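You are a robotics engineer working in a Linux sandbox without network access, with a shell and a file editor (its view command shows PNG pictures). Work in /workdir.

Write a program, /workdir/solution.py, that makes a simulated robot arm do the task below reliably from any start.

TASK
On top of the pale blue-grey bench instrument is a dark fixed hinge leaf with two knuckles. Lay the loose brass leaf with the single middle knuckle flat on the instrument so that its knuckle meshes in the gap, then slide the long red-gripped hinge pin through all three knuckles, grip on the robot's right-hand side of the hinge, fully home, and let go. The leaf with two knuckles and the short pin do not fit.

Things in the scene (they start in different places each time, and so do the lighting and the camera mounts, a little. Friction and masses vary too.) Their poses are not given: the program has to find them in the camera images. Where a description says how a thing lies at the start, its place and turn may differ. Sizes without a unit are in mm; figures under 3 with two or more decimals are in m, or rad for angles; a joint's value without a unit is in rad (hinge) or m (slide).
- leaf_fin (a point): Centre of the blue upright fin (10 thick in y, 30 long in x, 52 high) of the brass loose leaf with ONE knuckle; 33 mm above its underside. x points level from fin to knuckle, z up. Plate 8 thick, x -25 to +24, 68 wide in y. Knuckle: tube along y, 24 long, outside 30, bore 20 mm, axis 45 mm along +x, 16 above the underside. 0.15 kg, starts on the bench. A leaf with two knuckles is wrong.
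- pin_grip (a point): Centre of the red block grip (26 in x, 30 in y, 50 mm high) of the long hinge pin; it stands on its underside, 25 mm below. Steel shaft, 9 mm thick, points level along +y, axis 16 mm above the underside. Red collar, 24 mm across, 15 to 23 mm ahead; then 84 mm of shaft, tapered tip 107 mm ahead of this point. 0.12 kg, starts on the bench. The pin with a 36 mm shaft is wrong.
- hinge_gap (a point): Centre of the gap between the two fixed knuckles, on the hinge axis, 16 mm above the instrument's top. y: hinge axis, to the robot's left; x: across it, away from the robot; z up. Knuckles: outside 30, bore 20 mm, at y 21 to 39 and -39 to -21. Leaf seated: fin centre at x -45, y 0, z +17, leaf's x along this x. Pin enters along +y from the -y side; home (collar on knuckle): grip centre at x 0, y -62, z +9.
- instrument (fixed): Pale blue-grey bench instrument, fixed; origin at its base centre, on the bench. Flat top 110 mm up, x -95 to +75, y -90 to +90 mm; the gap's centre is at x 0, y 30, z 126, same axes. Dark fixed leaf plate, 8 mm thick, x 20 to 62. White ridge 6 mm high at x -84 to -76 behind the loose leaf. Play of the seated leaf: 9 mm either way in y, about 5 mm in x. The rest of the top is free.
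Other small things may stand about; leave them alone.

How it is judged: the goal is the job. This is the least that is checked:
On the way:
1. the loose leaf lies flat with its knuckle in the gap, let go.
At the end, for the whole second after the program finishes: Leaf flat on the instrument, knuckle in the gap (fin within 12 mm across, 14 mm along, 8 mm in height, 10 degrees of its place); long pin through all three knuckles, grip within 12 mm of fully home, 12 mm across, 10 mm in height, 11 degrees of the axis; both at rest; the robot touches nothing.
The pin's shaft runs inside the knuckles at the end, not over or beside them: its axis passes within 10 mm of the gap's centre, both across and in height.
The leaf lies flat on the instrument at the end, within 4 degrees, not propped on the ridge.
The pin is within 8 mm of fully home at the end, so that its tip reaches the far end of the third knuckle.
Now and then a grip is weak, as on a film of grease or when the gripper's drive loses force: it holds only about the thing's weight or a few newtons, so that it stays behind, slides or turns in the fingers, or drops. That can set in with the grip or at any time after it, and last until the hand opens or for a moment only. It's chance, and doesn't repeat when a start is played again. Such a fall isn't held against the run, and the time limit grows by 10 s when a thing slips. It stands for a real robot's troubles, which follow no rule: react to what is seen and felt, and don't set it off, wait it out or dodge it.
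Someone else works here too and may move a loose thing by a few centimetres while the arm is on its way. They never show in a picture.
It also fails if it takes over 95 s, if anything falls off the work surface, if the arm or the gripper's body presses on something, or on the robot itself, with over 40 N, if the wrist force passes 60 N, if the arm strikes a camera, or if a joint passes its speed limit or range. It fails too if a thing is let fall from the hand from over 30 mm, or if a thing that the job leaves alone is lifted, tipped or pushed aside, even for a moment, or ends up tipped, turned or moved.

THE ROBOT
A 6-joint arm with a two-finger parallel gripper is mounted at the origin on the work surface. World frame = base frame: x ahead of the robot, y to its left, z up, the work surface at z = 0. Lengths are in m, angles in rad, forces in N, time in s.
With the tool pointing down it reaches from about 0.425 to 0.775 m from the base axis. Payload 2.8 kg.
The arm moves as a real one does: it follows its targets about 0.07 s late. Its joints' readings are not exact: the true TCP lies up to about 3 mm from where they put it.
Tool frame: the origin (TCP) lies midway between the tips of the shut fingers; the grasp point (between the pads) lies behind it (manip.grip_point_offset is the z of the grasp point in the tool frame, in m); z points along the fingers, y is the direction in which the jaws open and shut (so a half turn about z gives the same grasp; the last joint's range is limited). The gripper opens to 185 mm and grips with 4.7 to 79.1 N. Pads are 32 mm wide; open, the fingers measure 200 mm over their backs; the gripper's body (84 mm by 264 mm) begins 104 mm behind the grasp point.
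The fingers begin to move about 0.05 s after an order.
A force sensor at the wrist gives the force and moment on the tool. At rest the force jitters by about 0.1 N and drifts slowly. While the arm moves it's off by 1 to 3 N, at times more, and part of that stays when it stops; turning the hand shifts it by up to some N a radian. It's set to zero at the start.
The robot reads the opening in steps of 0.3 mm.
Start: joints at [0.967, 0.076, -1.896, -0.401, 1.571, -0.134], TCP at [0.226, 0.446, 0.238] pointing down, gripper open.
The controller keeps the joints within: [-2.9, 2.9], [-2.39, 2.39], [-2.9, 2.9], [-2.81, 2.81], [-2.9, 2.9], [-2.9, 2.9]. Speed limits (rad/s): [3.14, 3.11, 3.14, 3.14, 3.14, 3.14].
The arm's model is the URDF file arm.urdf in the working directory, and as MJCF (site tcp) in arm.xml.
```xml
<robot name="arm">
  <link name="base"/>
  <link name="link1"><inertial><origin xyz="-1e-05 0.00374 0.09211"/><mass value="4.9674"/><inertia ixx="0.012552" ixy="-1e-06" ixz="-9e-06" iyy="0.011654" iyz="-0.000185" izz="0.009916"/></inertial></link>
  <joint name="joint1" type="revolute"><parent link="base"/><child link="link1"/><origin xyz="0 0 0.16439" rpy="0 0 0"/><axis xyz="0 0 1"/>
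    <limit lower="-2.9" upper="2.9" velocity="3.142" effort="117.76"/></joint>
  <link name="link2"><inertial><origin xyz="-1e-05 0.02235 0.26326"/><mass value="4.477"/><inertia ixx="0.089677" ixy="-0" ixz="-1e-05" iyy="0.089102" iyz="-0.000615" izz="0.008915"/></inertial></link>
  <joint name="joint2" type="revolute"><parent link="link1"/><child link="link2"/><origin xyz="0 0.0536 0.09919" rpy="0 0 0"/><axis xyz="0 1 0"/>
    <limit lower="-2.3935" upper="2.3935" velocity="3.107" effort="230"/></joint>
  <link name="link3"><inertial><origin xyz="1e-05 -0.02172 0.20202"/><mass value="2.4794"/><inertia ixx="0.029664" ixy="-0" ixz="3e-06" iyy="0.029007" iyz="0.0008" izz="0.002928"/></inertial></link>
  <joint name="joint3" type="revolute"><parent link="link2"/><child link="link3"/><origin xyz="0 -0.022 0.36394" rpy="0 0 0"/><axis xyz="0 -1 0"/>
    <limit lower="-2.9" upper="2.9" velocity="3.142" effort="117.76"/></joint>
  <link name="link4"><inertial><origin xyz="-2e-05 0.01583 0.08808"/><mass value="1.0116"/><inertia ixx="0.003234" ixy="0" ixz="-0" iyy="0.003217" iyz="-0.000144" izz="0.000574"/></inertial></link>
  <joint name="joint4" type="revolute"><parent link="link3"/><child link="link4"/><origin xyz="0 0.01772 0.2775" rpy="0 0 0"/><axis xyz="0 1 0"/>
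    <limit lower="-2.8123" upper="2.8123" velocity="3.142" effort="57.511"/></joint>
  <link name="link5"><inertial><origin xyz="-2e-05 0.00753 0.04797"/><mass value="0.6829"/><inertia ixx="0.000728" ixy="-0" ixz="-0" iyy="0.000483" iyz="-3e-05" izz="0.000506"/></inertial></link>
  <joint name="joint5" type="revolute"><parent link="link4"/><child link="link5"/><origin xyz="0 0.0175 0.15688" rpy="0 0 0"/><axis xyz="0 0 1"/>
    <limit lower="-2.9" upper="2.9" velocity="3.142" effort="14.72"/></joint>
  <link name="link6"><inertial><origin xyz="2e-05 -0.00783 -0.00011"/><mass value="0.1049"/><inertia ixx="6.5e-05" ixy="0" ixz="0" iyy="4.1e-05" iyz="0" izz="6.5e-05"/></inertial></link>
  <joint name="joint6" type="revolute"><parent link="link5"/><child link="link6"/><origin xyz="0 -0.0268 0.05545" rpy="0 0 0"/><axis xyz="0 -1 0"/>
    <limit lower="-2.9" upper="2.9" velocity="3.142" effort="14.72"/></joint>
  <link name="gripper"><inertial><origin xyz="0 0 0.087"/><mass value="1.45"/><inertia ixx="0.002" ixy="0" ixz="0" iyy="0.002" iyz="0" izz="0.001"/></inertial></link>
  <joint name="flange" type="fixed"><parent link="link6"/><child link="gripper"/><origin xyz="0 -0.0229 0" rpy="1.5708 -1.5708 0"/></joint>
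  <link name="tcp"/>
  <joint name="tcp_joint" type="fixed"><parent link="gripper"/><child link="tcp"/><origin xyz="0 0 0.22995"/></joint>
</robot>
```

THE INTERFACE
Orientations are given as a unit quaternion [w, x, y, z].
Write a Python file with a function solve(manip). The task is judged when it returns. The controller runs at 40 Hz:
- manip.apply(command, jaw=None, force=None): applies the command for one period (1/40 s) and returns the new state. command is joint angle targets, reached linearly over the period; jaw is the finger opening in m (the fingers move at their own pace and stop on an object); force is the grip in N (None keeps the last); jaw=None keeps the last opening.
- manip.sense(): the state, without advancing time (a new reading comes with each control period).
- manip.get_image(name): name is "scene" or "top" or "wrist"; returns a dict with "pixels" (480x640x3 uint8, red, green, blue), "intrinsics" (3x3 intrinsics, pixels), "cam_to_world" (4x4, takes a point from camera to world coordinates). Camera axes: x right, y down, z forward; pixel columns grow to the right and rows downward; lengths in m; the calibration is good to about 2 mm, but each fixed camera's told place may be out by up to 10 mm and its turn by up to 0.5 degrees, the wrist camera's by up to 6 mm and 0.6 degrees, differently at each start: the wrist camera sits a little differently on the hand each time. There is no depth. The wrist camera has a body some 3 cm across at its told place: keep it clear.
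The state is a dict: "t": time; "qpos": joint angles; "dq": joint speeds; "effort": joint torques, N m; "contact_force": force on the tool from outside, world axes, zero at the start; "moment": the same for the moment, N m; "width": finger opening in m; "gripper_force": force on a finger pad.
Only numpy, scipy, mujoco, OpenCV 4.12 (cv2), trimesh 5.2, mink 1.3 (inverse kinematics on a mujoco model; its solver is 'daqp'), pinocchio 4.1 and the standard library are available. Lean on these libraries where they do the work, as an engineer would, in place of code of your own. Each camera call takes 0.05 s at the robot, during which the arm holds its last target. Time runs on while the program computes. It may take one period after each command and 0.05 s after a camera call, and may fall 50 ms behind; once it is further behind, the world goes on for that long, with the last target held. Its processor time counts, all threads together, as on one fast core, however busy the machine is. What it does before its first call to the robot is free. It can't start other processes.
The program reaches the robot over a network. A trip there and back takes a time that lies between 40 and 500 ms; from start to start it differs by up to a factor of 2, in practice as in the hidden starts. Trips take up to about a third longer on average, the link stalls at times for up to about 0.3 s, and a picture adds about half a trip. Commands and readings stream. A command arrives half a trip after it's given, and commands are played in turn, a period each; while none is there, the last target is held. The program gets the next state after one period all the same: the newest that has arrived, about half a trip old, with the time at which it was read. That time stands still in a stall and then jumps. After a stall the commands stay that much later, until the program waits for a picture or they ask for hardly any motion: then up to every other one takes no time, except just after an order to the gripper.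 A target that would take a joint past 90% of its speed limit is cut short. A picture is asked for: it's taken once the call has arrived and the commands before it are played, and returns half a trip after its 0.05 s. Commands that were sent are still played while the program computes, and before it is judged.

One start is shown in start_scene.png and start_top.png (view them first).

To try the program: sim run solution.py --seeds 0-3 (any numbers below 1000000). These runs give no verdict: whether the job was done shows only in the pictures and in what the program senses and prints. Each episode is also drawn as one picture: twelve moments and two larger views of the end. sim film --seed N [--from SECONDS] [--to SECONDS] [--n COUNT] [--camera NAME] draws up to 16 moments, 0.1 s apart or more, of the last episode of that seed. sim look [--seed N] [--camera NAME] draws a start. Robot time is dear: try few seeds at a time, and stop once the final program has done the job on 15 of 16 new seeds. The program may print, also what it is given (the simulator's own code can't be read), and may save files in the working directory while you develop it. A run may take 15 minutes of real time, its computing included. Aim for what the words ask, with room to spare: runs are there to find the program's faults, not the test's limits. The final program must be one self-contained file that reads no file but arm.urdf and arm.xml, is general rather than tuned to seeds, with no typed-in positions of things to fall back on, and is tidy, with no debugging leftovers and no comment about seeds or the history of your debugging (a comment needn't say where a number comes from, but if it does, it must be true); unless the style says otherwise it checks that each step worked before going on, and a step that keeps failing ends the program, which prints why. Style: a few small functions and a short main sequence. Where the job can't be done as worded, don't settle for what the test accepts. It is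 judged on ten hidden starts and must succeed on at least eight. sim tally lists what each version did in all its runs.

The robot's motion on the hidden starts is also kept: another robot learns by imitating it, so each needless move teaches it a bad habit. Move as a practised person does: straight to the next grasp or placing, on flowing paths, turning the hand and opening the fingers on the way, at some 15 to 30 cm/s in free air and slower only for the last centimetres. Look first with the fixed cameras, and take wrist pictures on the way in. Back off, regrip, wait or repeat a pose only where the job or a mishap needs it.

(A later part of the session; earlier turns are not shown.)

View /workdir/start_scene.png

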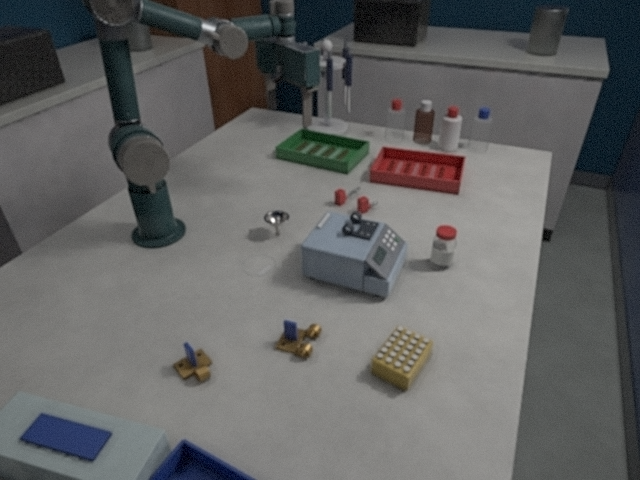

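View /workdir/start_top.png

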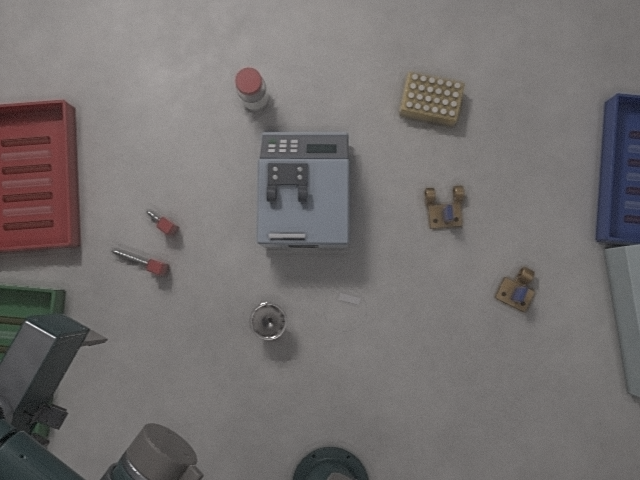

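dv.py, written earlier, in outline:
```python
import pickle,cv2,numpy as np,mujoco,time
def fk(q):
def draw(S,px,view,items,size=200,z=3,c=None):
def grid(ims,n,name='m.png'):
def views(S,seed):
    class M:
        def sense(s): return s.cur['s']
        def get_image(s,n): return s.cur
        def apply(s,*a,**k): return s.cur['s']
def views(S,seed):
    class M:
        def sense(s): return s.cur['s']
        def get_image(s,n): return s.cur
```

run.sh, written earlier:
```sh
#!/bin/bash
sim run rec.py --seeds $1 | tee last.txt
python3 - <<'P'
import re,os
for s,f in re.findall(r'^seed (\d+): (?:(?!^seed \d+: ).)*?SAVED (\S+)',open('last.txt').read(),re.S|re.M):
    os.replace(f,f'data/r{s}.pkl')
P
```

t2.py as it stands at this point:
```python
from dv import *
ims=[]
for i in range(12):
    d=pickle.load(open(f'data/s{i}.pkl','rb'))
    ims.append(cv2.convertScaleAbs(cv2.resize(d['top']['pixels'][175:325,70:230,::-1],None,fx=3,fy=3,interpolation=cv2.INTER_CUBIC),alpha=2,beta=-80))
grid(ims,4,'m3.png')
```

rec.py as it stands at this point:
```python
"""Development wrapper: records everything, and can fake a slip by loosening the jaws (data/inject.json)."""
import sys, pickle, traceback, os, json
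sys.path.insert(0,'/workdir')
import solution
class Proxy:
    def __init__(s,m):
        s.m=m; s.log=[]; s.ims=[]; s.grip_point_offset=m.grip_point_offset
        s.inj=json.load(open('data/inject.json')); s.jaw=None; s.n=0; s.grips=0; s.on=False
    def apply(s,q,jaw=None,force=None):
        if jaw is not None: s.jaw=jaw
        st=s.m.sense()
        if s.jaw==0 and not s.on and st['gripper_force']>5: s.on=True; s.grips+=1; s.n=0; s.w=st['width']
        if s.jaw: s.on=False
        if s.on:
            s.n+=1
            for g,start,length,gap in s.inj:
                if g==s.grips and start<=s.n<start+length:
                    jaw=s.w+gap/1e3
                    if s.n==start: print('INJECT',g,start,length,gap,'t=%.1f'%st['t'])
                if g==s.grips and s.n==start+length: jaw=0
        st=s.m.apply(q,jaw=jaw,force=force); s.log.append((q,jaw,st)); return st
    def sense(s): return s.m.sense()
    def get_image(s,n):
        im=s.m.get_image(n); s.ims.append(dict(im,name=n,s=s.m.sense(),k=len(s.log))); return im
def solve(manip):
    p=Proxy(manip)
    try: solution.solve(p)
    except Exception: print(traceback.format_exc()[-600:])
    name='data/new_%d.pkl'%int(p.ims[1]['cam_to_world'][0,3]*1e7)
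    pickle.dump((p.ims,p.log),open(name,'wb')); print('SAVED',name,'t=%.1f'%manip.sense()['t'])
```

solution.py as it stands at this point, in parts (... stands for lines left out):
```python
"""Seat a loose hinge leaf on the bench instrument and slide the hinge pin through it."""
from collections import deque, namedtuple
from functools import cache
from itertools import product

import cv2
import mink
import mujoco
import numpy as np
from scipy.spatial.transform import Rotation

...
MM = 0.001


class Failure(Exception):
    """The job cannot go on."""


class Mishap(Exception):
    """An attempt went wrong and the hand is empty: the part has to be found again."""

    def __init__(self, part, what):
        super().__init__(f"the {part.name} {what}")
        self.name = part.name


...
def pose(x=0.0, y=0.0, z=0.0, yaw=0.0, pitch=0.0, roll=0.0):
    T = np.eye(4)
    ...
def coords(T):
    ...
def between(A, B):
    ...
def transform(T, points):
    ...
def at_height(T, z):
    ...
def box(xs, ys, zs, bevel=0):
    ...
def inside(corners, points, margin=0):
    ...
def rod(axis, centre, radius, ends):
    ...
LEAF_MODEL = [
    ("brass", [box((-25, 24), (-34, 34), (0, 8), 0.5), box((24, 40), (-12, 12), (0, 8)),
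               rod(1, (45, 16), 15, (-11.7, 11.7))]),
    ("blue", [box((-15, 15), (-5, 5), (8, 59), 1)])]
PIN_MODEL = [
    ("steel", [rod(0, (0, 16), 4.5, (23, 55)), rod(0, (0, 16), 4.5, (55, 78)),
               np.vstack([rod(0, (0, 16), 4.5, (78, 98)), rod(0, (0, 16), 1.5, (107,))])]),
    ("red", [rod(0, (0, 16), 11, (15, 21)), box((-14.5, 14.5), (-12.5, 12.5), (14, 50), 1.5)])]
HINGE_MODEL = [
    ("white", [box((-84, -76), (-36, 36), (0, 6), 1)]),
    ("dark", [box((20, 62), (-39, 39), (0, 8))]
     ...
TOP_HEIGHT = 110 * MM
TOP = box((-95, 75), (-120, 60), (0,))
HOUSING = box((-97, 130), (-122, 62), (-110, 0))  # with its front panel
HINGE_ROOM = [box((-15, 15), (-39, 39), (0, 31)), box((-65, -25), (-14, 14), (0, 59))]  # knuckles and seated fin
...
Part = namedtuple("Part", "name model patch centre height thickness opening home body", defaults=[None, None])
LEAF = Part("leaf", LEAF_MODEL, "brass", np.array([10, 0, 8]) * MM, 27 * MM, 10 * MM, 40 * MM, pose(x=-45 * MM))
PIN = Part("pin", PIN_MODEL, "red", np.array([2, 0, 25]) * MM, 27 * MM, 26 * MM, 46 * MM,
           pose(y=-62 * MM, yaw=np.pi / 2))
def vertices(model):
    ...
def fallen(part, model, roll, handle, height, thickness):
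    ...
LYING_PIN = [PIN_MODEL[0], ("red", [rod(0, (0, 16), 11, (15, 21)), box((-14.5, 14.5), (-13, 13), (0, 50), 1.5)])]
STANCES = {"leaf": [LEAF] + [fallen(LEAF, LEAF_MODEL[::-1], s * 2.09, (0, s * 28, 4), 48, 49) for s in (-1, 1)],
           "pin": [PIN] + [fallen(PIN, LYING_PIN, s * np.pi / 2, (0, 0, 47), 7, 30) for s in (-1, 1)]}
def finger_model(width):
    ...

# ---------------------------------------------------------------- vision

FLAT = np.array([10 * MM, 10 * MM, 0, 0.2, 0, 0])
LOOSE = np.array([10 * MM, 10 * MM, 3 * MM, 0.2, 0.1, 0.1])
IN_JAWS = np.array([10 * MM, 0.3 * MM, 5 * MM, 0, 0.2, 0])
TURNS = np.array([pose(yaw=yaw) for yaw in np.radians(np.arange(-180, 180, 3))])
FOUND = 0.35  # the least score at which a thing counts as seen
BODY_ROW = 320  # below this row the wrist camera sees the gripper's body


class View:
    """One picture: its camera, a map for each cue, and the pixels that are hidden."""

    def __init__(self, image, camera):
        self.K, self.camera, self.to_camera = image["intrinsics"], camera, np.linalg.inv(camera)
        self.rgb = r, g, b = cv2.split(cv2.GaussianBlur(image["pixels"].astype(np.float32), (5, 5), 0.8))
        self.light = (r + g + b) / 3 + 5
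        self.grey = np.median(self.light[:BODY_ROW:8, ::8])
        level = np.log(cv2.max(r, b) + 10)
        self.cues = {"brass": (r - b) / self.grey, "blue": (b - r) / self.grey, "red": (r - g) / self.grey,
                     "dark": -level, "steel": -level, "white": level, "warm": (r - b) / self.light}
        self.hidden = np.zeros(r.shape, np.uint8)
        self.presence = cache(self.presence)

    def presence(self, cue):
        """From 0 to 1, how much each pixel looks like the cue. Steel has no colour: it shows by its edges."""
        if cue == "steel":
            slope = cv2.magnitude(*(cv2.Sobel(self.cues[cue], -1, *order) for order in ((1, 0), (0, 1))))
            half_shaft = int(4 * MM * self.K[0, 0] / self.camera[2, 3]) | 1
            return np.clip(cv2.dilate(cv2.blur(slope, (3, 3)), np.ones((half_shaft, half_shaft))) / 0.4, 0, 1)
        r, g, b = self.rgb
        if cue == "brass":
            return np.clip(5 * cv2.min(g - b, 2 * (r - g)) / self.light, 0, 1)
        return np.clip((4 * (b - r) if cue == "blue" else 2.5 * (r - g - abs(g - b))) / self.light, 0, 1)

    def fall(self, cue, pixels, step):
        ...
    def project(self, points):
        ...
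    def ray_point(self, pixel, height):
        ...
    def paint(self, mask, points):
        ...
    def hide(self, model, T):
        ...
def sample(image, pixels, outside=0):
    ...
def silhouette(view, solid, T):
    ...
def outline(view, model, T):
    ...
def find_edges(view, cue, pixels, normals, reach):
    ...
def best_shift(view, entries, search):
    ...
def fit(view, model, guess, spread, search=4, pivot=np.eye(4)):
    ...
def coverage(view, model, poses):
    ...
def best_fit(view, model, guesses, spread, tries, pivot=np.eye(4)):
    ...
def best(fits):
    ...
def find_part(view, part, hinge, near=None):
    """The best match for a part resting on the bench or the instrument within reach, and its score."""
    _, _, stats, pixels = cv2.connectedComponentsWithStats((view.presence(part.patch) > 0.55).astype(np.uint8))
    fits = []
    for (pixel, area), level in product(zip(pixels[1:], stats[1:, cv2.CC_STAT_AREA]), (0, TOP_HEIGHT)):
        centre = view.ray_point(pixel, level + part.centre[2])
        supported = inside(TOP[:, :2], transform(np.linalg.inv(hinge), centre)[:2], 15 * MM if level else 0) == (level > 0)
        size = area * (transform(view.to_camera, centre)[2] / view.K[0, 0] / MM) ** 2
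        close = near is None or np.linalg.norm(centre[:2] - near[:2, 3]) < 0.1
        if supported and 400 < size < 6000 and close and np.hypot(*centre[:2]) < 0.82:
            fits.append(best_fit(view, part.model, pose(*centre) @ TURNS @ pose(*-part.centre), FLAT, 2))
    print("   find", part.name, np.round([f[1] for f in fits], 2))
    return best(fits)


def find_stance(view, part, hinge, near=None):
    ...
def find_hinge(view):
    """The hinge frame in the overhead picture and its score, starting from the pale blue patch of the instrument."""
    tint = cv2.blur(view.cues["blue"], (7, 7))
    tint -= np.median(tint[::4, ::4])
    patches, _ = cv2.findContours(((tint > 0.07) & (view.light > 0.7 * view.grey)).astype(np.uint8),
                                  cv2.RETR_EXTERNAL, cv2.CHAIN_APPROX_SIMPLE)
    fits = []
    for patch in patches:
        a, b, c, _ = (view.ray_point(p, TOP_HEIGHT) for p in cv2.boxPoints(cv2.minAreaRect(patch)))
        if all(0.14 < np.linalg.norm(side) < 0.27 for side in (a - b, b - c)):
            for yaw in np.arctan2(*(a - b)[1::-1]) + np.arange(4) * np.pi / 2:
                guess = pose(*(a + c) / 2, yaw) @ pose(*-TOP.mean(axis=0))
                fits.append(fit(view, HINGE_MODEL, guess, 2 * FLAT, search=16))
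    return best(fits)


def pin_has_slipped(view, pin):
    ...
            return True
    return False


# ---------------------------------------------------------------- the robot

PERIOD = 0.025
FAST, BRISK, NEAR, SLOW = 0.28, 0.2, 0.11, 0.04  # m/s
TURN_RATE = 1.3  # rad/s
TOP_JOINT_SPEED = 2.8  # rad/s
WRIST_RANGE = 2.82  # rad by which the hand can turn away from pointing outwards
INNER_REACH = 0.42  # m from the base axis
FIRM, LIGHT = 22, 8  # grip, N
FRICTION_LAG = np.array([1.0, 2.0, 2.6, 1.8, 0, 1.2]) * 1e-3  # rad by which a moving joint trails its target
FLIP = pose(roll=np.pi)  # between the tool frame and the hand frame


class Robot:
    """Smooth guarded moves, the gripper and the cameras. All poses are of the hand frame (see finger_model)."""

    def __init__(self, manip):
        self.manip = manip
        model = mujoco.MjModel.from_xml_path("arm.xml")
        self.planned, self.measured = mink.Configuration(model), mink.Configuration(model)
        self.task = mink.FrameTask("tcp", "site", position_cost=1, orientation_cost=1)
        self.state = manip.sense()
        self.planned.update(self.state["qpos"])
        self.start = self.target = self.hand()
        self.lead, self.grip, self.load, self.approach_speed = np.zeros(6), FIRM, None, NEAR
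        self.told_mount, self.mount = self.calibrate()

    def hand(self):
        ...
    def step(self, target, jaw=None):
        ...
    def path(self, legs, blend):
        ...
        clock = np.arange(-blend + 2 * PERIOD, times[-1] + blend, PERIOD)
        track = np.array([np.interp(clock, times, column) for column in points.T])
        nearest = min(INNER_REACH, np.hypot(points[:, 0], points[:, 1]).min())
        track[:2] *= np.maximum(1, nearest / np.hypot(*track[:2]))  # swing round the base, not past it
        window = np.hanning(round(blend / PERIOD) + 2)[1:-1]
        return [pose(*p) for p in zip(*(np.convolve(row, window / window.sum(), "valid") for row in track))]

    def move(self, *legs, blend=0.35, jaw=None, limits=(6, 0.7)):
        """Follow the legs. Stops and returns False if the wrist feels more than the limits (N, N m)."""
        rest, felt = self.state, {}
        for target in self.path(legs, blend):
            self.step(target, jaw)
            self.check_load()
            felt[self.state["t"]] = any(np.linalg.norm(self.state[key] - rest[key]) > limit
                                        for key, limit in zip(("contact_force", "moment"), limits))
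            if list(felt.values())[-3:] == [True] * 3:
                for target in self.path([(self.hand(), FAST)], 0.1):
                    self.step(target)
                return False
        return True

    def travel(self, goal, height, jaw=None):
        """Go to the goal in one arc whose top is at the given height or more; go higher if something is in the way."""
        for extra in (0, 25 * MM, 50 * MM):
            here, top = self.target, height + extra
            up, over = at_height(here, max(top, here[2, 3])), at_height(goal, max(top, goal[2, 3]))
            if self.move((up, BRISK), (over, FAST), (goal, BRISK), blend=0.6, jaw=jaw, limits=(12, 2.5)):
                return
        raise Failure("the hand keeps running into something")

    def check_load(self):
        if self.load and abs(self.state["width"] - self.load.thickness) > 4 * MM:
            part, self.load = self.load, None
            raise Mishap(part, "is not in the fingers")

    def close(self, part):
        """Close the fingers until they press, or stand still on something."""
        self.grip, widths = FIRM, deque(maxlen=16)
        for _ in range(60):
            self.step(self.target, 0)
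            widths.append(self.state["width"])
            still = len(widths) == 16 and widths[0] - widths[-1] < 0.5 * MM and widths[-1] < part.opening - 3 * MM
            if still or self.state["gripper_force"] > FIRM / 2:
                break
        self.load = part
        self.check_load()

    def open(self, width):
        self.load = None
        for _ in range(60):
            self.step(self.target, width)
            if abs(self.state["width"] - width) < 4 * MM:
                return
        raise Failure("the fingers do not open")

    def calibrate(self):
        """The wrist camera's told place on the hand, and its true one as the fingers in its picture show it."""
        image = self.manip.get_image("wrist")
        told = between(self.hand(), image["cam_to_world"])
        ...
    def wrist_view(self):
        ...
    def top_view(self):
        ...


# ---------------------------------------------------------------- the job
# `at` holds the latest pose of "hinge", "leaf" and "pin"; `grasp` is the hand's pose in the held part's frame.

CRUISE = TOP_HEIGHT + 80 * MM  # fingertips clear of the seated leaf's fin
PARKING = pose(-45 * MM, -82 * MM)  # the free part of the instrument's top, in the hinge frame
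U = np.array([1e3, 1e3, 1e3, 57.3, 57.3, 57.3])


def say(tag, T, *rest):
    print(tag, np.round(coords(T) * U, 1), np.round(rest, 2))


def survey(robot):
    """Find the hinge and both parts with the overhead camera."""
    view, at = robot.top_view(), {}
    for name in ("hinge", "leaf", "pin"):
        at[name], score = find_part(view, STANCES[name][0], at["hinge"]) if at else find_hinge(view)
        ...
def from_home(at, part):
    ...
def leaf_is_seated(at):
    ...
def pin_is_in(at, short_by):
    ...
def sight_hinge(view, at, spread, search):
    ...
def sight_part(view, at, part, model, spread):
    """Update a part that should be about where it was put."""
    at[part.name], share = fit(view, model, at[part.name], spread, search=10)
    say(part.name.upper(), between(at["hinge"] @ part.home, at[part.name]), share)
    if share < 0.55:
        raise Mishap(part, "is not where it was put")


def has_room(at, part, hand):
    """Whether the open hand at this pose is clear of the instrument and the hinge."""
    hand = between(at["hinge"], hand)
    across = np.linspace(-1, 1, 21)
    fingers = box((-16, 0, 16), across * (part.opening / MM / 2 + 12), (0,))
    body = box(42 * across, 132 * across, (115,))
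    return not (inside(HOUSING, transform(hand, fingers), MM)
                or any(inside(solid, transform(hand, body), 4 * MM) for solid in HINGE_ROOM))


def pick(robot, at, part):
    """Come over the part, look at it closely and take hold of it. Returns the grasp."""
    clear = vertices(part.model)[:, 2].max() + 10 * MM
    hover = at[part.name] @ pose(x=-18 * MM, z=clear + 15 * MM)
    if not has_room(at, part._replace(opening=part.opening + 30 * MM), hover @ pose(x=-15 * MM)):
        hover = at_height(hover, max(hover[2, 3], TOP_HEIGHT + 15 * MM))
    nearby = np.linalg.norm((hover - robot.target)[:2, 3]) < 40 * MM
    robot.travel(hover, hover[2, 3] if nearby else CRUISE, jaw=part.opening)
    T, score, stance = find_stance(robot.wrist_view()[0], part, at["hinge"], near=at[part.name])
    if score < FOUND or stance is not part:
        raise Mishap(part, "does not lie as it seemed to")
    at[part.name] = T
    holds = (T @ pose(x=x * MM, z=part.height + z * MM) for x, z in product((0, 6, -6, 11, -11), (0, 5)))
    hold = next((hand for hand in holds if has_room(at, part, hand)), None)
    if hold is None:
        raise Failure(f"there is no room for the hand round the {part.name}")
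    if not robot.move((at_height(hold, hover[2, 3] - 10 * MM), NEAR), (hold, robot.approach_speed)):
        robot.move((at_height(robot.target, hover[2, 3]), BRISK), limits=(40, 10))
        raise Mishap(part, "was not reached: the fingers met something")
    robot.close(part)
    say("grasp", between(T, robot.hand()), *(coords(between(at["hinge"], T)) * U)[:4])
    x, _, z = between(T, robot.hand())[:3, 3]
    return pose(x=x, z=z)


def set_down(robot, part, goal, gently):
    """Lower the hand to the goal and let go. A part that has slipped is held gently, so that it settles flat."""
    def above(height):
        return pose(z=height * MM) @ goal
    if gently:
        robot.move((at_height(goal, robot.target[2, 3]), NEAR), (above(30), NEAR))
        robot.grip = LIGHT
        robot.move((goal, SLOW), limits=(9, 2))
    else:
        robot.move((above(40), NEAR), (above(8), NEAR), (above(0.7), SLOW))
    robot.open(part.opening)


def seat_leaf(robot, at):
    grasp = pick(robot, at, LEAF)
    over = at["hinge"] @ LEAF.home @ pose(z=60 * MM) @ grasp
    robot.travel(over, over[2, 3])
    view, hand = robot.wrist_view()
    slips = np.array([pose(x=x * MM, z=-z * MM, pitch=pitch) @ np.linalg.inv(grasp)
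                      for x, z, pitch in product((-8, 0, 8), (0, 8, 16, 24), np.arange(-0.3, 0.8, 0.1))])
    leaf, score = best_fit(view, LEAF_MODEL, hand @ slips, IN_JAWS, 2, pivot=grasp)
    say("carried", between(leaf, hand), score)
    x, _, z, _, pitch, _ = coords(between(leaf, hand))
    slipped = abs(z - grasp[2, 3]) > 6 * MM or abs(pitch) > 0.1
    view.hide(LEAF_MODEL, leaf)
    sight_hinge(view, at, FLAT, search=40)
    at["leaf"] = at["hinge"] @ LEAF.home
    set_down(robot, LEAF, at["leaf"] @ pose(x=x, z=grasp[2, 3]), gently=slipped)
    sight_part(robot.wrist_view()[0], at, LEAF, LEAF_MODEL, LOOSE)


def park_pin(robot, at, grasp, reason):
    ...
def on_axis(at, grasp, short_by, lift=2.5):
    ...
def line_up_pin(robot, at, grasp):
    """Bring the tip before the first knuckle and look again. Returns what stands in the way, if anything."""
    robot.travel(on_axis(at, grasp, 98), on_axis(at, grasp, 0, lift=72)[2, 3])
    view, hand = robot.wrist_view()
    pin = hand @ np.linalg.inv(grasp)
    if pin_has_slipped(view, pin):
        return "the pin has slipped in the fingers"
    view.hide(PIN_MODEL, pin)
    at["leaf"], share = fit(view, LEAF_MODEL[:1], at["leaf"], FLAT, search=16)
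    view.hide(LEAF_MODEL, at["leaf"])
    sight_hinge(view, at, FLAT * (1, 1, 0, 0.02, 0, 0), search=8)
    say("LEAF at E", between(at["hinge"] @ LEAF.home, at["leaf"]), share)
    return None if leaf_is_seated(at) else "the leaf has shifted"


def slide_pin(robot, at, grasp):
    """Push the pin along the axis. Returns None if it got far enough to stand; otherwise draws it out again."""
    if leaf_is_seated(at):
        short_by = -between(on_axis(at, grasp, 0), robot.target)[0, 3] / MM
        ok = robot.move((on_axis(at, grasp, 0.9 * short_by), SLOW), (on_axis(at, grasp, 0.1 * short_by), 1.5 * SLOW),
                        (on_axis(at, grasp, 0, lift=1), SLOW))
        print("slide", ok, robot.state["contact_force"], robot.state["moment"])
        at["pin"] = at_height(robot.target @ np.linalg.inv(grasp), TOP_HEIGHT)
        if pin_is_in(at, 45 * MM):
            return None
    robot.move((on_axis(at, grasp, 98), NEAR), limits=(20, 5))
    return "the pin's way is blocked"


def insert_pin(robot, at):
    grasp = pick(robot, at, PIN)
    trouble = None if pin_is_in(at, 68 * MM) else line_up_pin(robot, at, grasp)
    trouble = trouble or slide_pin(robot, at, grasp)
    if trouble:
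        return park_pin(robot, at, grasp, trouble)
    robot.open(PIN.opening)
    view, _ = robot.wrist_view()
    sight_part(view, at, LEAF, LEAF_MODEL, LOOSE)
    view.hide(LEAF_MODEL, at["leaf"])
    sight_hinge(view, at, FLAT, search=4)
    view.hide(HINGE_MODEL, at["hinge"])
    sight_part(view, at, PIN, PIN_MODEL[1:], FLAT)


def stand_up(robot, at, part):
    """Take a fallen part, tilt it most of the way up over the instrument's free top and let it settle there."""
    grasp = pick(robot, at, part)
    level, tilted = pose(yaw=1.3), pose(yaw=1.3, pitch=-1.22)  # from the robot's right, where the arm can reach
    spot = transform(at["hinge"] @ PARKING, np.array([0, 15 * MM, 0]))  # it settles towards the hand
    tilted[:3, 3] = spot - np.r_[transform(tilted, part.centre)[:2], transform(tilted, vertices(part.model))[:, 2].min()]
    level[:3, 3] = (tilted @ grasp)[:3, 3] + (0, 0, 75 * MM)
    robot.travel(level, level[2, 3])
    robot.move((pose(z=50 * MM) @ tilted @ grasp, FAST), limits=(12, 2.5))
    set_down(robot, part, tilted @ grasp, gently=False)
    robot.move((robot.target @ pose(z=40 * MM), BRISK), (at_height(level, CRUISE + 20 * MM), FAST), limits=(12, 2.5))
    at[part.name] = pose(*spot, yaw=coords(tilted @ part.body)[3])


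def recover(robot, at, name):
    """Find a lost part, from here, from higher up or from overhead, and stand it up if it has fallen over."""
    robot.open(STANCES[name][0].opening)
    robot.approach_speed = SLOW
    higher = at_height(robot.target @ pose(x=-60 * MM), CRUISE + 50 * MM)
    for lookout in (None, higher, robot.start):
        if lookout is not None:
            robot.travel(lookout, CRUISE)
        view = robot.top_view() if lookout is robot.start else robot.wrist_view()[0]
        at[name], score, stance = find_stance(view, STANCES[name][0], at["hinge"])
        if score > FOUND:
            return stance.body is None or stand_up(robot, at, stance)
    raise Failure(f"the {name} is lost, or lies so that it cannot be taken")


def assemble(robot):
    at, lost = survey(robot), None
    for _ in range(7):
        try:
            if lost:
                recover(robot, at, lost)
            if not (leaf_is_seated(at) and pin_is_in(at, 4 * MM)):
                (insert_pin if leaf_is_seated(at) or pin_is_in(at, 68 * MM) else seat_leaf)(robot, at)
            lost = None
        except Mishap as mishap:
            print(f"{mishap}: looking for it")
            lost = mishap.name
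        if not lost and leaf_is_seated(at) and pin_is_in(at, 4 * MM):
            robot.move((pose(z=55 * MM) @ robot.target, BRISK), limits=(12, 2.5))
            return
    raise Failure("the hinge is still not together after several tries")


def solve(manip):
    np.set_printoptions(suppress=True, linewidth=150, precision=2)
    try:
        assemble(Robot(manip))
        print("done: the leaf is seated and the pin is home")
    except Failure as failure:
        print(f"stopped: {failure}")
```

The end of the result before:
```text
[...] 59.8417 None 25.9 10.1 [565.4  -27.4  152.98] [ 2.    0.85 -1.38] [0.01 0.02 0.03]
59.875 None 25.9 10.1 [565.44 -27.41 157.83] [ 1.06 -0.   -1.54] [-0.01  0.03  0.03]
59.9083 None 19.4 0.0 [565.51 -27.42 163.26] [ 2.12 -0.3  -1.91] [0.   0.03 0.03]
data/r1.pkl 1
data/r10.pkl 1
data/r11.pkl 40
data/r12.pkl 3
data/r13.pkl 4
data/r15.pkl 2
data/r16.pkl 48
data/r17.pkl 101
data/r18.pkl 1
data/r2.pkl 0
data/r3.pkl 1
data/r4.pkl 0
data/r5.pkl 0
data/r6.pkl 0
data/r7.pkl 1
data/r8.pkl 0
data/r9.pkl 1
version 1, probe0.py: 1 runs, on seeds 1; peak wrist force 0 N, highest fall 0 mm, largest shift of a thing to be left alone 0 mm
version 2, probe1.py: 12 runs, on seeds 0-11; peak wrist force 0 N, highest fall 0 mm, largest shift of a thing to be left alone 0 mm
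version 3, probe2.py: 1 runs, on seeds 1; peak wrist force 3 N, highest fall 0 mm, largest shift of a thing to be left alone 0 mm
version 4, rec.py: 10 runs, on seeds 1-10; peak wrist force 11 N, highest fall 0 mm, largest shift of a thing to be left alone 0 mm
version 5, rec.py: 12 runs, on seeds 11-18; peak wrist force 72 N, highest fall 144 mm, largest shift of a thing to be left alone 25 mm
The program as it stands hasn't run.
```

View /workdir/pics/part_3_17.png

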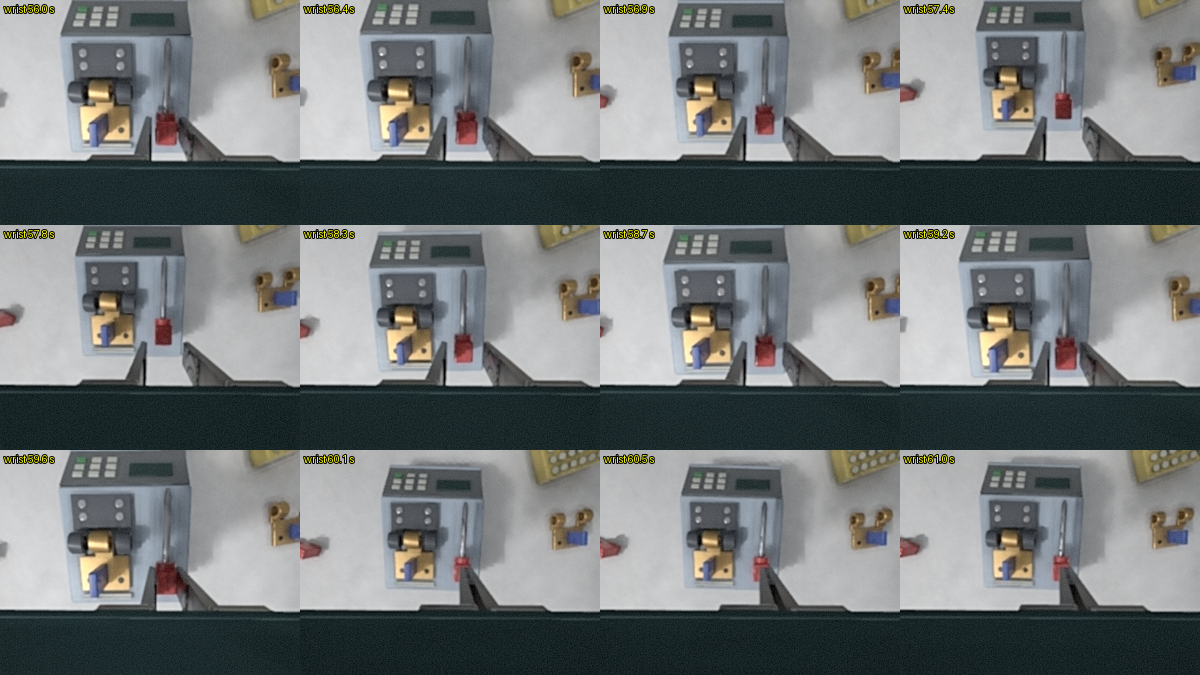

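```bash
cd /workdir; sed -i 's/for _ in range(7):/for _ in range(8):/' tail.py; cat head.py tail.py > solution.py; cp rec.py rec_full.py
cat >> rec.py <<'E'
def _stop(robot,at): raise solution.Failure('test ends: leaf seated')
solution.insert_pin=_stop
E
F='grep -v -E "drawn|1 run|^hinge|printed"'
./run.sh 19-22 '[[1,55,8,2]]' | eval $F
```

```text
seed 19: ran (18.37 s, 0.12 s of it while the program computed)
  peaks (forces smoothed over 0.04 s; joint_speed as a share of its limit): {'wrist_N': 4.75, 'joint_speed': 0.29}
       find leaf [0.21 0.55]
       find pin [0.73 0.17]
       find leaf [0.73]
    grasp [ 0.2 -0.7 26.5 -0.1 -0.  -0. ] [-112.56 -374.12 -110.     12.58]
    INJECT 1 55 8 2 t=7.2
    the leaf is not in the fingers: looking for it
       find leaf [0.09 0.79]
       find leaf [0.77]
    grasp [-1.3  0.7 25.5  0.   0.2  0. ] [ -99.59 -278.5  -110.     -3.22]
    carried [-1.1  0.2 27.9 -0.  -1.1  0. ] [0.76]
    hinge [-4.3 -9.7  0.   0.3  0.   0. ] [0.84]
    LEAF [-0.6 -0.2 -3.6 -0.4  1.5 -0.5] [0.85]
    stopped: test ends: leaf seated
    SAVED data/new_3969172.pkl t=17.0
seed 20: ran (1.77 s, 0.09 s of it while the program computed)
  peaks (forces smoothed over 0.04 s; joint_speed as a share of its limit): {'wrist_N': 0.15, 'joint_speed': 0.0}
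       find leaf [0.16 0.32 0.11]
    stopped: the overhead camera does not show the leaf
    SAVED data/new_3938311.pkl t=0.4
seed 21: ran (19.63 s, 0.18 s of it while the program computed)
  peaks (forces smoothed over 0.04 s; joint_speed as a share of its limit): {'wrist_N': 5.98, 'joint_speed': 0.56}
       find leaf [0.21 0.59]
       find pin [0.77 0.42]
       find leaf [0.79]
    grasp [ 0.6 -0.1 26.3  0.  -0.  -0. ] [-108.83 -404.98 -110.     -9.51]
    INJECT 1 55 8 2 t=7.4
    the leaf is not in the fingers: looking for it
       find leaf [0.19 0.68]
       find leaf [0.14 0.08]
       find leaf [0.22 0.06]
       find leaf [0.74]
    grasp [-0.5  1.1 25.3 -0.   0.1  0.2] [ -67.59 -336.67 -110.     45.41]
    carried [ 0.1  0.1 29.  -0.  -1.2 -0. ] [0.83]
    hinge [-8.3 -8.8  0.   0.3  0.   0. ] [0.82]
    LEAF [-1.2  0.  -4.4  0.2  0.4 -0.7] [0.95]
    stopped: test ends: leaf seated
    SAVED data/new_3930713.pkl t=18.3
seed 22: ran (18.9 s, 0.26 s of it while the program computed)
  peaks (forces smoothed over 0.04 s; joint_speed as a share of its limit): {'wrist_N': 6.29, 'joint_speed': 0.26}
       find leaf [0.22 0.66]
       find pin [0.76 0.32]
       find leaf [0.8]
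    grasp [ 0.9  0.8 26.4  0.1  0.   0. ] [ -90.55 -250.82 -110.     14.35]
    INJECT 1 55 8 2 t=7.6
    the leaf is not in the fingers: looking for it
       find leaf [0.   0.17 0.36 0.04]
       find leaf [0.02 0.21 0.12 0.03]
       find leaf [0.01 0.18 0.04 0.02]
       find leaf [0.84]
    grasp [-1.1  0.5 25.3 -0.   0.2  0.1] [ -73.5  -172.17 -110.     -0.11]
    carried [-1.1  0.  28.8  0.  -1.5  0. ] [0.91]
    hinge [3.3 5.1 0.  0.5 0.  0. ] [0.65]
    LEAF [-0.7 -1.  -2.7  0.6 -0.1 -0.6] [0.98]
    stopped: test ends: leaf seated
    SAVED data/new_3631779.pkl t=17.5
4 run
```

```bash
cd /workdir; cat > t12.py <<'E'
from dv import *
import solution as S
from solution import *
V=views(S,20);v,_,px=V[1];G,_=find_hinge(v)
ob=S.best_fit;R=[]
def bf(*a,**k):
    r=ob(*a,**k);R.append(r);print('     ',coords(r[0])*U,round(r[1],2),coverage(a[0],a[1],r[0][None]));return r
S.best_fit=bf
find_part(v,LEAF,G)
ims=[draw(S,px,v,[(LEAF_MODEL,r[0])],size=80,z=6) for r in R]
c=v.project(R[1][0][:3,3])
for cue in('brass','blue'): ims.append(cv2.resize(cv2.getRectSubPix(np.dstack([(v.presence(cue)*255).astype(np.uint8)]*3),(80,80),tuple(map(float,c))),None,fx=6,fy=6,interpolation=cv2.INTER_NEAREST))
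ims.append(cv2.resize(px[:,120:600,::-1],(480,480)))
grid(ims,3)
E
python3 t12.py
```

View /workdir/m.png

```text
      [ 612.6  -335.69    0.      5.16    0.      0.  ] 0.16 [0.23]
      [ 465.98 -268.84    0.     25.29    0.      0.  ] 0.32 [0.36]
      [ 463.78 -267.63    0.     87.8     0.      0.  ] 0.11 [0.31]
   find leaf [0.16 0.32 0.11]
```

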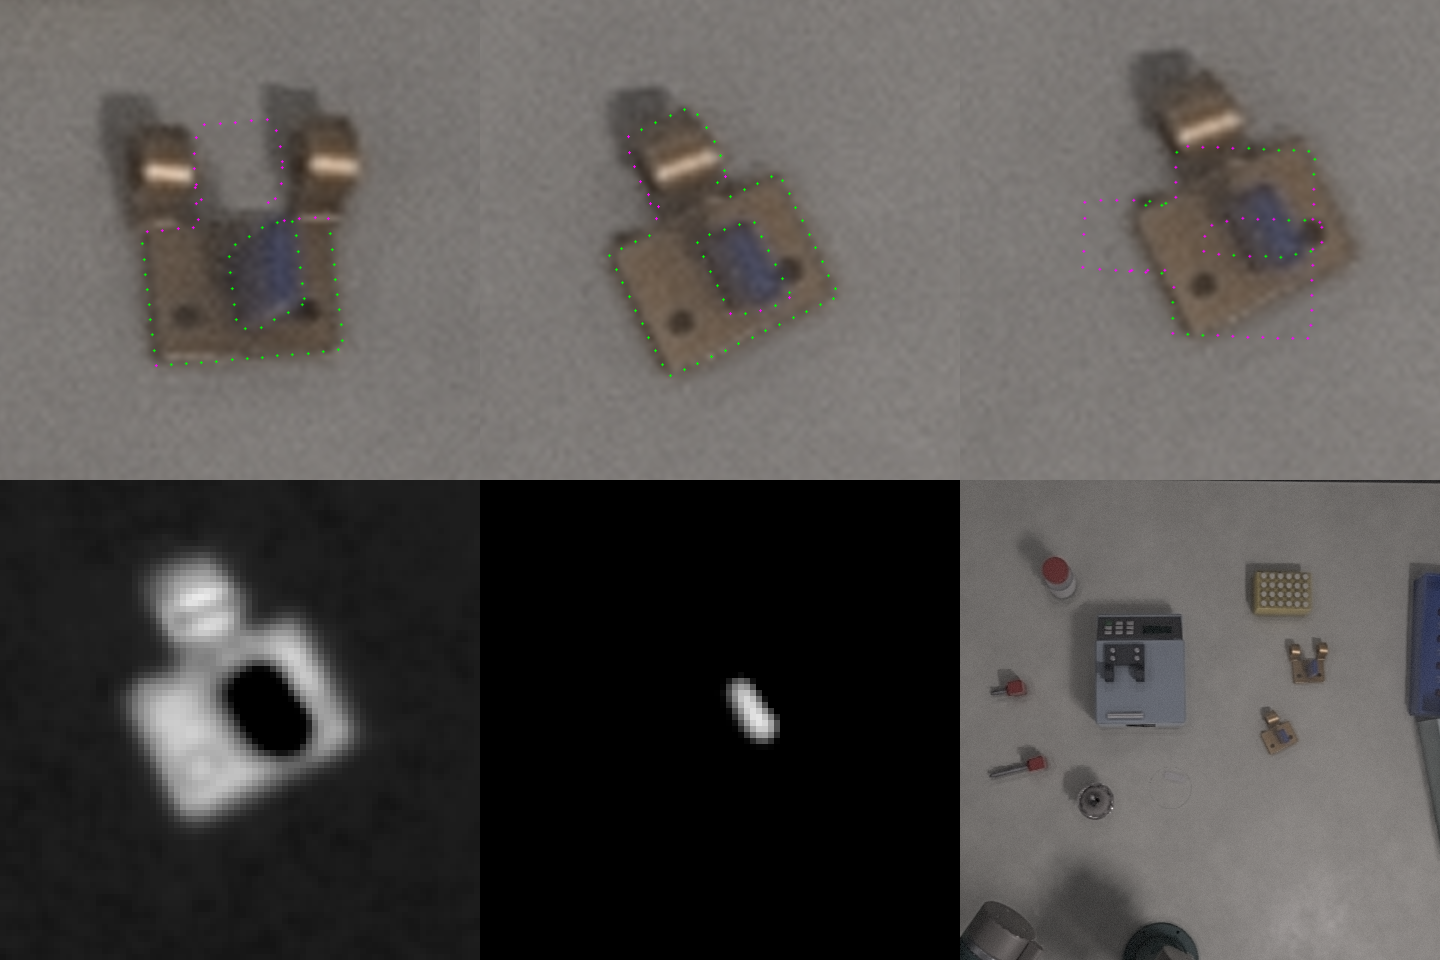

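```bash
cd /workdir; cp rec_full.py rec.py; mkdir -p looks; time (for s in $(seq 100 189); do f=$(sim look --seed $s --camera top | awk '{print $2}'); mv $f looks/$s.png; done)
python3 - <<'E'
s=open('head.py').read()
def rep(a,b):
    global s
    assert s.count(a)==1,(a,s.count(a))
    s=s.replace(a,b)
rep('''        self.rgb = r, g, b = cv2.split(cv2.GaussianBlur(image["pixels"].astype(np.float32), (5, 5), 0.8))
        self.light = (r + g + b) / 3 + 5
        self.grey = np.median(self.light[:BODY_ROW:8, ::8])
''','''        pixels = cv2.GaussianBlur(image["pixels"].astype(np.float32), (5, 5), 0.8)
        some = pixels[:BODY_ROW:8, ::8].reshape(-1, 3) + 1
        tints = some.max(axis=1) / some.min(axis=1)
        bench = np.median(some[tints <= max(1.13, np.quantile(tints, 0.1))], axis=0)  # taken as neutral grey
        self.grey = bench.mean()
        self.rgb = r, g, b = [channel * gain for channel, gain in zip(cv2.split(pixels), self.grey / bench)]
        self.light = (r + g + b) / 3 + 5
''')
rep("np.clip(5 * cv2.min(g - b, 2 * (r - g)) / self.light, 0, 1)","np.clip(8 * cv2.min(g - b, 2 * (r - g)) / self.light, 0, 1)")
rep('''        return np.clip((4 * (b - r) if cue == "blue" else 2.5 * (r - g - abs(g - b))) / self.light, 0, 1)''','''        if cue == "blue":
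            return np.clip(0.4 + 4 * (b - r) / self.light, 0, 1)  # it reflects the brass, and may look grey
        return np.clip(3 * (r - g - abs(g - b)) / self.light, 0, 1)''')
rep('''    tint = cv2.blur(view.cues["blue"], (7, 7))
    tint -= np.median(tint[::4, ::4])
''','''    tint = cv2.blur(view.cues["blue"], (7, 7))
''')
open('head.py','w').write(s)
E
cat head.py tail.py > solution.py
cat > t13.py <<'E'
from dv import *
import solution as S,glob,sys
from solution import *
S.print=lambda *a:None
D=[pickle.load(open(f'data/s{i}.pkl','rb'))['top'] for i in range(12)]
C=D[4]['cam_to_world'].copy();C[:3,3]=np.mean([d['cam_to_world'][:3,3] for d in D],0);C[:3,:3]=Rotation.from_matrix([d['cam_to_world'][:3,:3] for d in D]).mean().as_matrix()
ims=[(f,dict(pixels=cv2.imread(f)[...,::-1].copy(),intrinsics=D[0]['intrinsics'],cam_to_world=C)) for f in sorted(glob.glob('looks/*.png'))]
ims+=[(f,pickle.load(open(f,'rb'))[0][1]) for f in sorted(glob.glob('data/r*.pkl'))]
ob=S.best_fit;R=[]
def bf(*a,**k):
    r=ob(*a,**k);R.append(r);return r
S.best_fit=bf
out=[];th=[]
for f,im in ims:
    v=View(im,im['cam_to_world']);G,sh=find_hinge(v);row=[sh];it=[(HINGE_MODEL,G)]
    if G is None: print(f,'NO HINGE');continue
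    row2=[coords(G)[3]]
    for p in (LEAF,PIN):
        R.clear();T,sc=find_part(v,p,G)
        if T is None: row+=[0,0];row2+=[0,0,0,0];continue
        row+=[sc,max([r[1] for r in R if np.linalg.norm((r[0]-T)[:3,3])>.03],default=0)];it.append((p.model,T));c=coords(T);row2+=[c[0],c[1],c[3],np.hypot(c[0],c[1])]
    out.append(row+row2)
    if row[0]<.8 or min(row[1],row[3])<.55 or min(row[1]-row[2],row[3]-row[4])<.28:
        print(f,np.array(row));th.append(draw(S,im['pixels'],v,it,size=480,z=1.3,c=(300,240))[130:450])
out=np.array(out);print(out.min(0));print(np.median(out,0));print(out.max(0))
if th: grid(th[:15],3)
E
python3 t13.py
```

```text
looks/102.png [0.91 0.52 0.29 0.59 0.27]
data/r2.pkl [0.92 0.77 0.26 0.51 0.28]
[ 0.85  0.52  0.12  0.51  0.08 -0.22  0.32 -0.41 -0.46  0.41  0.31  0.2   1.12  0.44]
[ 0.94  0.76  0.28  0.8   0.19 -0.01  0.51 -0.3  -0.02  0.59  0.5   0.31  1.62  0.6 ]
[ 0.99  0.82  0.38  0.96  0.44  0.23  0.65 -0.13  0.45  0.7   0.68  0.49  2.01  0.73]

real	3m35.330s
user	0m2.647s
sys	0m0.784s
```

```bash
cd /workdir; cat head.py tail.py > v2.py; python3 - <<'E'
s=open('v2.py').read()
def rep(a,b,n=1):
    global s
    assert s.count(a)==n,(a,s.count(a))
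    s=s.replace(a,b)
import re
s=re.sub(r'^ *(say\(|print\("   |print\("slide).*\n','',s,flags=re.M)
rep('''U = np.array([1e3, 1e3, 1e3, 57.3, 57.3, 57.3])


def say(tag, T, *rest):
    print(tag, np.round(coords(T) * U, 1), np.round(rest, 2))
''','''PIN_HOME, PIN_STANDS, PIN_ENTERS = 4 * MM, 45 * MM, 68 * MM  # short of home: done, grip over the top, tip in a knuckle
TRIES = 9
''')
rep('''"""Seat a loose hinge leaf on the bench instrument and slide the hinge pin through it."""''','''"""Seat a loose hinge leaf on the bench instrument and slide the hinge pin through it.

The overhead camera finds the things. The wrist camera, calibrated on the fingers, measures them on the way
in and checks each step. Poses come from fitting the outlines of simple solid models to the pictures.
"""''')
rep('''An attempt went wrong and the hand is empty: the part has to be found again.''','''An attempt went wrong: the part has to be found and taken again.''')
rep("FOUND = 0.35  # the least score at which a thing counts as seen","SEEN, SURE = 0.35, 0.45  # the least score to go and look at a thing, and to take hold of it")
rep("if score < FOUND or stance","if score < SURE or stance");s=s.replace("FOUND","SEEN")
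rep('''        supported = inside(TOP[:, :2], transform(np.linalg.inv(hinge), centre)[:2], 15 * MM if level else 0) == (level > 0)
''','''        spot = transform(np.linalg.inv(hinge), centre)[:2]
        supported = inside(TOP[:, :2], spot, 15 * MM) if level else not inside(TOP[:, :2], spot)
''')
rep('''        self.lead, self.grip, self.load, self.approach_speed = np.zeros(6), FIRM, None, NEAR
''','''        self.lead, self.grip, self.approach_speed = np.zeros(6), FIRM, NEAR
        self.load = self.taken_at = None
''')
a=s.index('    def check_load');b=s.index('    def open(')
s=s[:a]+'''    def check_load(self):
        """Notice a part that has left the fingers, or a grip that fades while the part can still be put back."""
        part = self.load
        if part is None:
            return
        if abs(self.state["width"] - part.thickness) > 4 * MM:
            self.load = None
            raise Mishap(part, "is not in the fingers")
        if self.state["gripper_force"] < 0.7 * self.grip and apart(self.target, self.taken_at) < 15 * MM:
            raise Mishap(part, "is held only weakly")

    def close(self, part):
        """Close the fingers until they press, or stand still on something."""
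        self.grip, widths = FIRM, deque(maxlen=16)
        for _ in range(60):
            self.step(self.target, 0)
            widths.append(self.state["width"])
            still = len(widths) == 16 and widths[0] - widths[-1] < 0.5 * MM and widths[-1] < part.thickness + 4 * MM
            if still or self.state["gripper_force"] > 0.8 * FIRM:
                break
        self.load, self.taken_at = part, self.target
        self.check_load()

'''+s[b:]
rep('''def box(''','''def apart(A, B):
    """The level distance between two poses."""
    return np.linalg.norm((A - B)[:2, 3])


def box(''')
rep('''    nearby = np.linalg.norm((hover - robot.target)[:2, 3]) < 40 * MM
    robot.travel(hover, hover[2, 3] if nearby else CRUISE, jaw=part.opening)
''','''    robot.travel(hover, hover[2, 3] if apart(hover, robot.target) < 40 * MM else CRUISE, jaw=part.opening)
''')
rep('''    clear = vertices(part.model)[:, 2].max() + 10 * MM
    hover = at[part.name] @ pose(x=-18 * MM, z=clear + 15 * MM)
    if not has_room(at, part._replace(opening=part.opening + 30 * MM), hover @ pose(x=-15 * MM)):
''','''    hover = at[part.name] @ pose(x=-18 * MM, z=vertices(part.model)[:, 2].max() + 25 * MM)
    if not has_room(at, part, hover, margin=15 * MM):
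''')
rep("def has_room(at, part, hand):","def has_room(at, part, hand, margin=MM):")
rep("transform(hand, fingers), MM)","transform(hand, fingers), margin)")
rep("max(hover[2, 3], TOP_HEIGHT + 15 * MM)","max(hover[2, 3], TOP_HEIGHT + 20 * MM)")
rep('''        robot.move((at_height(goal, robot.target[2, 3]), NEAR), (above(30), NEAR))
''','''        height = (robot.target - goal)[2, 3] / MM
        robot.move((above(height), NEAR), (above(min(height, 30)), NEAR))
''')
rep("    leaf, score = best_fit(","    leaf, _ = best_fit(")
rep('''at["leaf"], share = fit(view, LEAF_MODEL[:1]''','''at["leaf"], _ = fit(view, LEAF_MODEL[:1]''')
rep('''        ok = robot.move((on_axis(at, grasp, 0.9 * short_by), SLOW), (on_axis(at, grasp, 0.1 * short_by), 1.5 * SLOW),
                        (on_axis(at, grasp, 0, lift=1), SLOW))''','''        robot.move((on_axis(at, grasp, 0.9 * short_by), SLOW), (on_axis(at, grasp, 0.1 * short_by), SLIDE),
                   (on_axis(at, grasp, 0, lift=1), SLOW))''')
rep("FAST, BRISK, NEAR, SLOW = 0.28, 0.2, 0.11, 0.04","FAST, BRISK, NEAR, SLIDE, SLOW = 0.28, 0.2, 0.11, 0.07, 0.04")
rep("pin_is_in(at, 45 * MM)","pin_is_in(at, PIN_STANDS)")
rep("None if pin_is_in(at, 68 * MM)","None if pin_is_in(at, PIN_ENTERS)")
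rep('''def seat_leaf(robot, at):
''','''def seat_leaf(robot, at):
    """Carry the leaf over its seat, see how it hangs and where the gap is, lay it down and look at the result."""
''')
rep('''def insert_pin(robot, at):
''','''def insert_pin(robot, at):
    """Take the pin, line it up unless it is partly in, slide it home, let go and look at the result."""
''')
rep('''    tilted[:3, 3] = spot - np.r_[transform(tilted, part.centre)[:2], transform(tilted, vertices(part.model))[:, 2].min()]
''','''    lowest = transform(tilted, vertices(part.model))[:, 2].min()
    tilted[:3, 3] = spot - np.r_[transform(tilted, part.centre)[:2], lowest]
''')
a=s.index('def recover')
s=s[:a]+'''def recover(robot, at, name):
    """Empty the hand and find the part: from here, from higher up or from overhead. Stand it up if it has fallen."""
    part, held, robot.load, robot.approach_speed = STANCES[name][0], robot.load, None, SLOW
    if held:
        set_down(robot, held, robot.taken_at, gently=True)
    else:
        robot.open(part.opening)
    higher = at_height(robot.target @ pose(x=-60 * MM), CRUISE + 50 * MM)
    for lookout in (None, higher, robot.start):
        if lookout is not None:
            robot.travel(lookout, CRUISE)
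        view = robot.top_view() if lookout is robot.start else robot.wrist_view()[0]
        at[name], score, stance = find_stance(view, part, at["hinge"])
        if score > SURE:
            if stance is not part:
                stand_up(robot, at, stance)
            return
    raise Failure(f"the {name} is lost, or lies so that it cannot be taken")


def assemble(robot, at):
    """Do whichever step is due, until the pictures show the leaf seated and the pin home."""
    lost = None
    for _ in range(TRIES):
        try:
            if lost:
                recover(robot, at, lost)
                lost = None
            if leaf_is_seated(at) and pin_is_in(at, PIN_HOME):
                return
            if leaf_is_seated(at) or pin_is_in(at, PIN_ENTERS):
                insert_pin(robot, at)
            else:
                seat_leaf(robot, at)
        except Mishap as mishap:
            print(f"{mishap}: trying again")
            lost = mishap.name
    raise Failure(f"the {'pin' if leaf_is_seated(at) else 'leaf'} is still not in place after {TRIES} tries")


def solve(manip):
    try:
        robot = Robot(manip)
        at = survey(robot)
        assemble(robot, at)
        robot.move((pose(z=55 * MM) @ robot.target, BRISK), limits=IN_FREE_AIR)
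    except Failure as failure:
        print(f"stopped: {failure}")
        return
    across, along = from_home(at, LEAF)[:2] / MM
    print(f"done: leaf {across:+.1f} mm across and {along:+.1f} mm along its seat, "
          f"pin {from_home(at, PIN)[0] / MM:+.1f} mm from home")
'''
s=s.replace("limits=(12, 2.5)","limits=IN_FREE_AIR").replace("limits=(6, 0.7)","limits=AT_WORK").replace("limits=(40, 10)","limits=BACKING_OFF").replace("limits=(20, 5)","limits=BACKING_OFF").replace("limits=(9, 2)","limits=IN_FREE_AIR")
rep("FIRM, LIGHT = 22, 8  # grip, N\n","FIRM, LIGHT = 22, 8  # grip, N\nAT_WORK, IN_FREE_AIR, BACKING_OFF = (6, 0.7), (12, 2.5), (30, 7)  # wrist force and moment that stop a move, N and N m\n")
rep("more than the limits (N, N m).","more than the limits.")
rep("robot.move((goal, SLOW), limits=IN_FREE_AIR)","robot.move((goal, SLOW), limits=(9, 2))")
open('solution.py','w').write(s)
s=open('rec.py').read()
s=s.replace("jaw=s.w+gap/1e3\n","jaw,force=(s.w+gap/1e3,force) if gap>0 else (jaw,-gap)\n")
open('rec.py','w').write(s)
E
awk 'length>120{print FILENAME": "FNR}' solution.py; wc -l solution.py
cat > t14.py <<'E'
from dv import *
import solution as S,glob
from solution import *
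ob=S.best_fit;R=[]
def bf(*a,**k):
    r=ob(*a,**k);R.append(r[1]);return r
S.best_fit=bf
for seed,kl,kp in [(i,2,6) for i in range(1,11)]+[(11,2,8),(12,2,7),(13,2,5),(15,2,5),(16,2,8),(17,2,8),(18,2,7)]:
    V=views(S,seed);G,_=find_hinge(V[1][0]);o=[]
    for k,p in((kl,LEAF),(kp,PIN)):
        for st in STANCES[p.name]: R.clear();find_part(V[k][0],st,G);o.append(np.sort(R)[::-1][:2 if st is p else 1])
    print(seed,*o)
for seed,p,ks in((11,PIN,(9,10)),(13,PIN,(6,7)),(18,PIN,(8,9,10,11)),(17,PIN,(11,12,13,15,16))):
    V=views(S,seed);G,_=find_hinge(V[1][0])
    print(seed,[[round(float(find_part(V[k][0],st,G)[1]),2) for st in STANCES[p.name]] for k in ks])
E
python3 t14.py
```

```text
741 solution.py
1 [0.84 0.07] [0.16] [0.09] [0.67 0.1 ] [0.25] [0.25]
2 [0.81] [0.09] [0.08] [0.92 0.28] [0.36] [0.34]
3 [0.39] [0.05] [0.07] [0.88 0.29] [0.31] [0.39]
4 [0.75] [0.1] [0.1] [0.78 0.12] [0.36] [0.41]
5 [0.82] [0.08] [0.11] [0.88 0.22] [0.43] [0.27]
6 [0.8  0.01] [0.08] [0.1] [0.84 0.21] [0.37] [0.27]
7 [0.83 0.05] [0.14] [0.12] [0.72 0.13] [0.28] [0.32]
8 [0.87 0.07] [0.15] [0.09] [0.82 0.19] [0.26] [0.28]
9 [0.88 0.03] [0.07] [0.07] [0.6  0.09] [0.33] [0.29]
10 [0.86 0.03] [0.07] [0.08] [0.66 0.11] [0.23] [0.23]
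11 [0.8  0.04] [0.08] [0.09] [0.6  0.25] [0.22] [0.3]
12 [0.82 0.18] [0.12] [0.14] [0.73 0.15] [0.3] [0.32]
13 [0.78] [0.06] [0.05] [0.94 0.13] [0.27] [0.38]
15 [0.82] [0.09] [0.08] [0.88] [0.26] [0.35]
16 [0.81 0.14] [0.08] [0.08] [0.66 0.17] [0.29] [0.27]
17 [0.77 0.03] [0.09] [0.07] [0.85 0.21] [0.33] [0.36]
18 [0.91 0.17] [0.09] [0.06] [0.85 0.28] [0.41] [0.39]
11 [[0.35, 0.65, 0.33], [0.51, 0.54, 0.32]]
13 [[0.17, 0.12, 0.11], [0.21, 0.15, 0.14]]
18 [[0.34, 0.44, 0.25], [0.24, 0.24, 0.13], [0.15, 0.21, 0.09], [0.44, 0.24, 0.25]]
17 [[0.22, 0.15, 0.13], [0.46, 0.42, 0.36], [0.36, 0.33, 0.1], [0.93, 0.28, 0.44], [0.73, 0.2, 0.41]]
```

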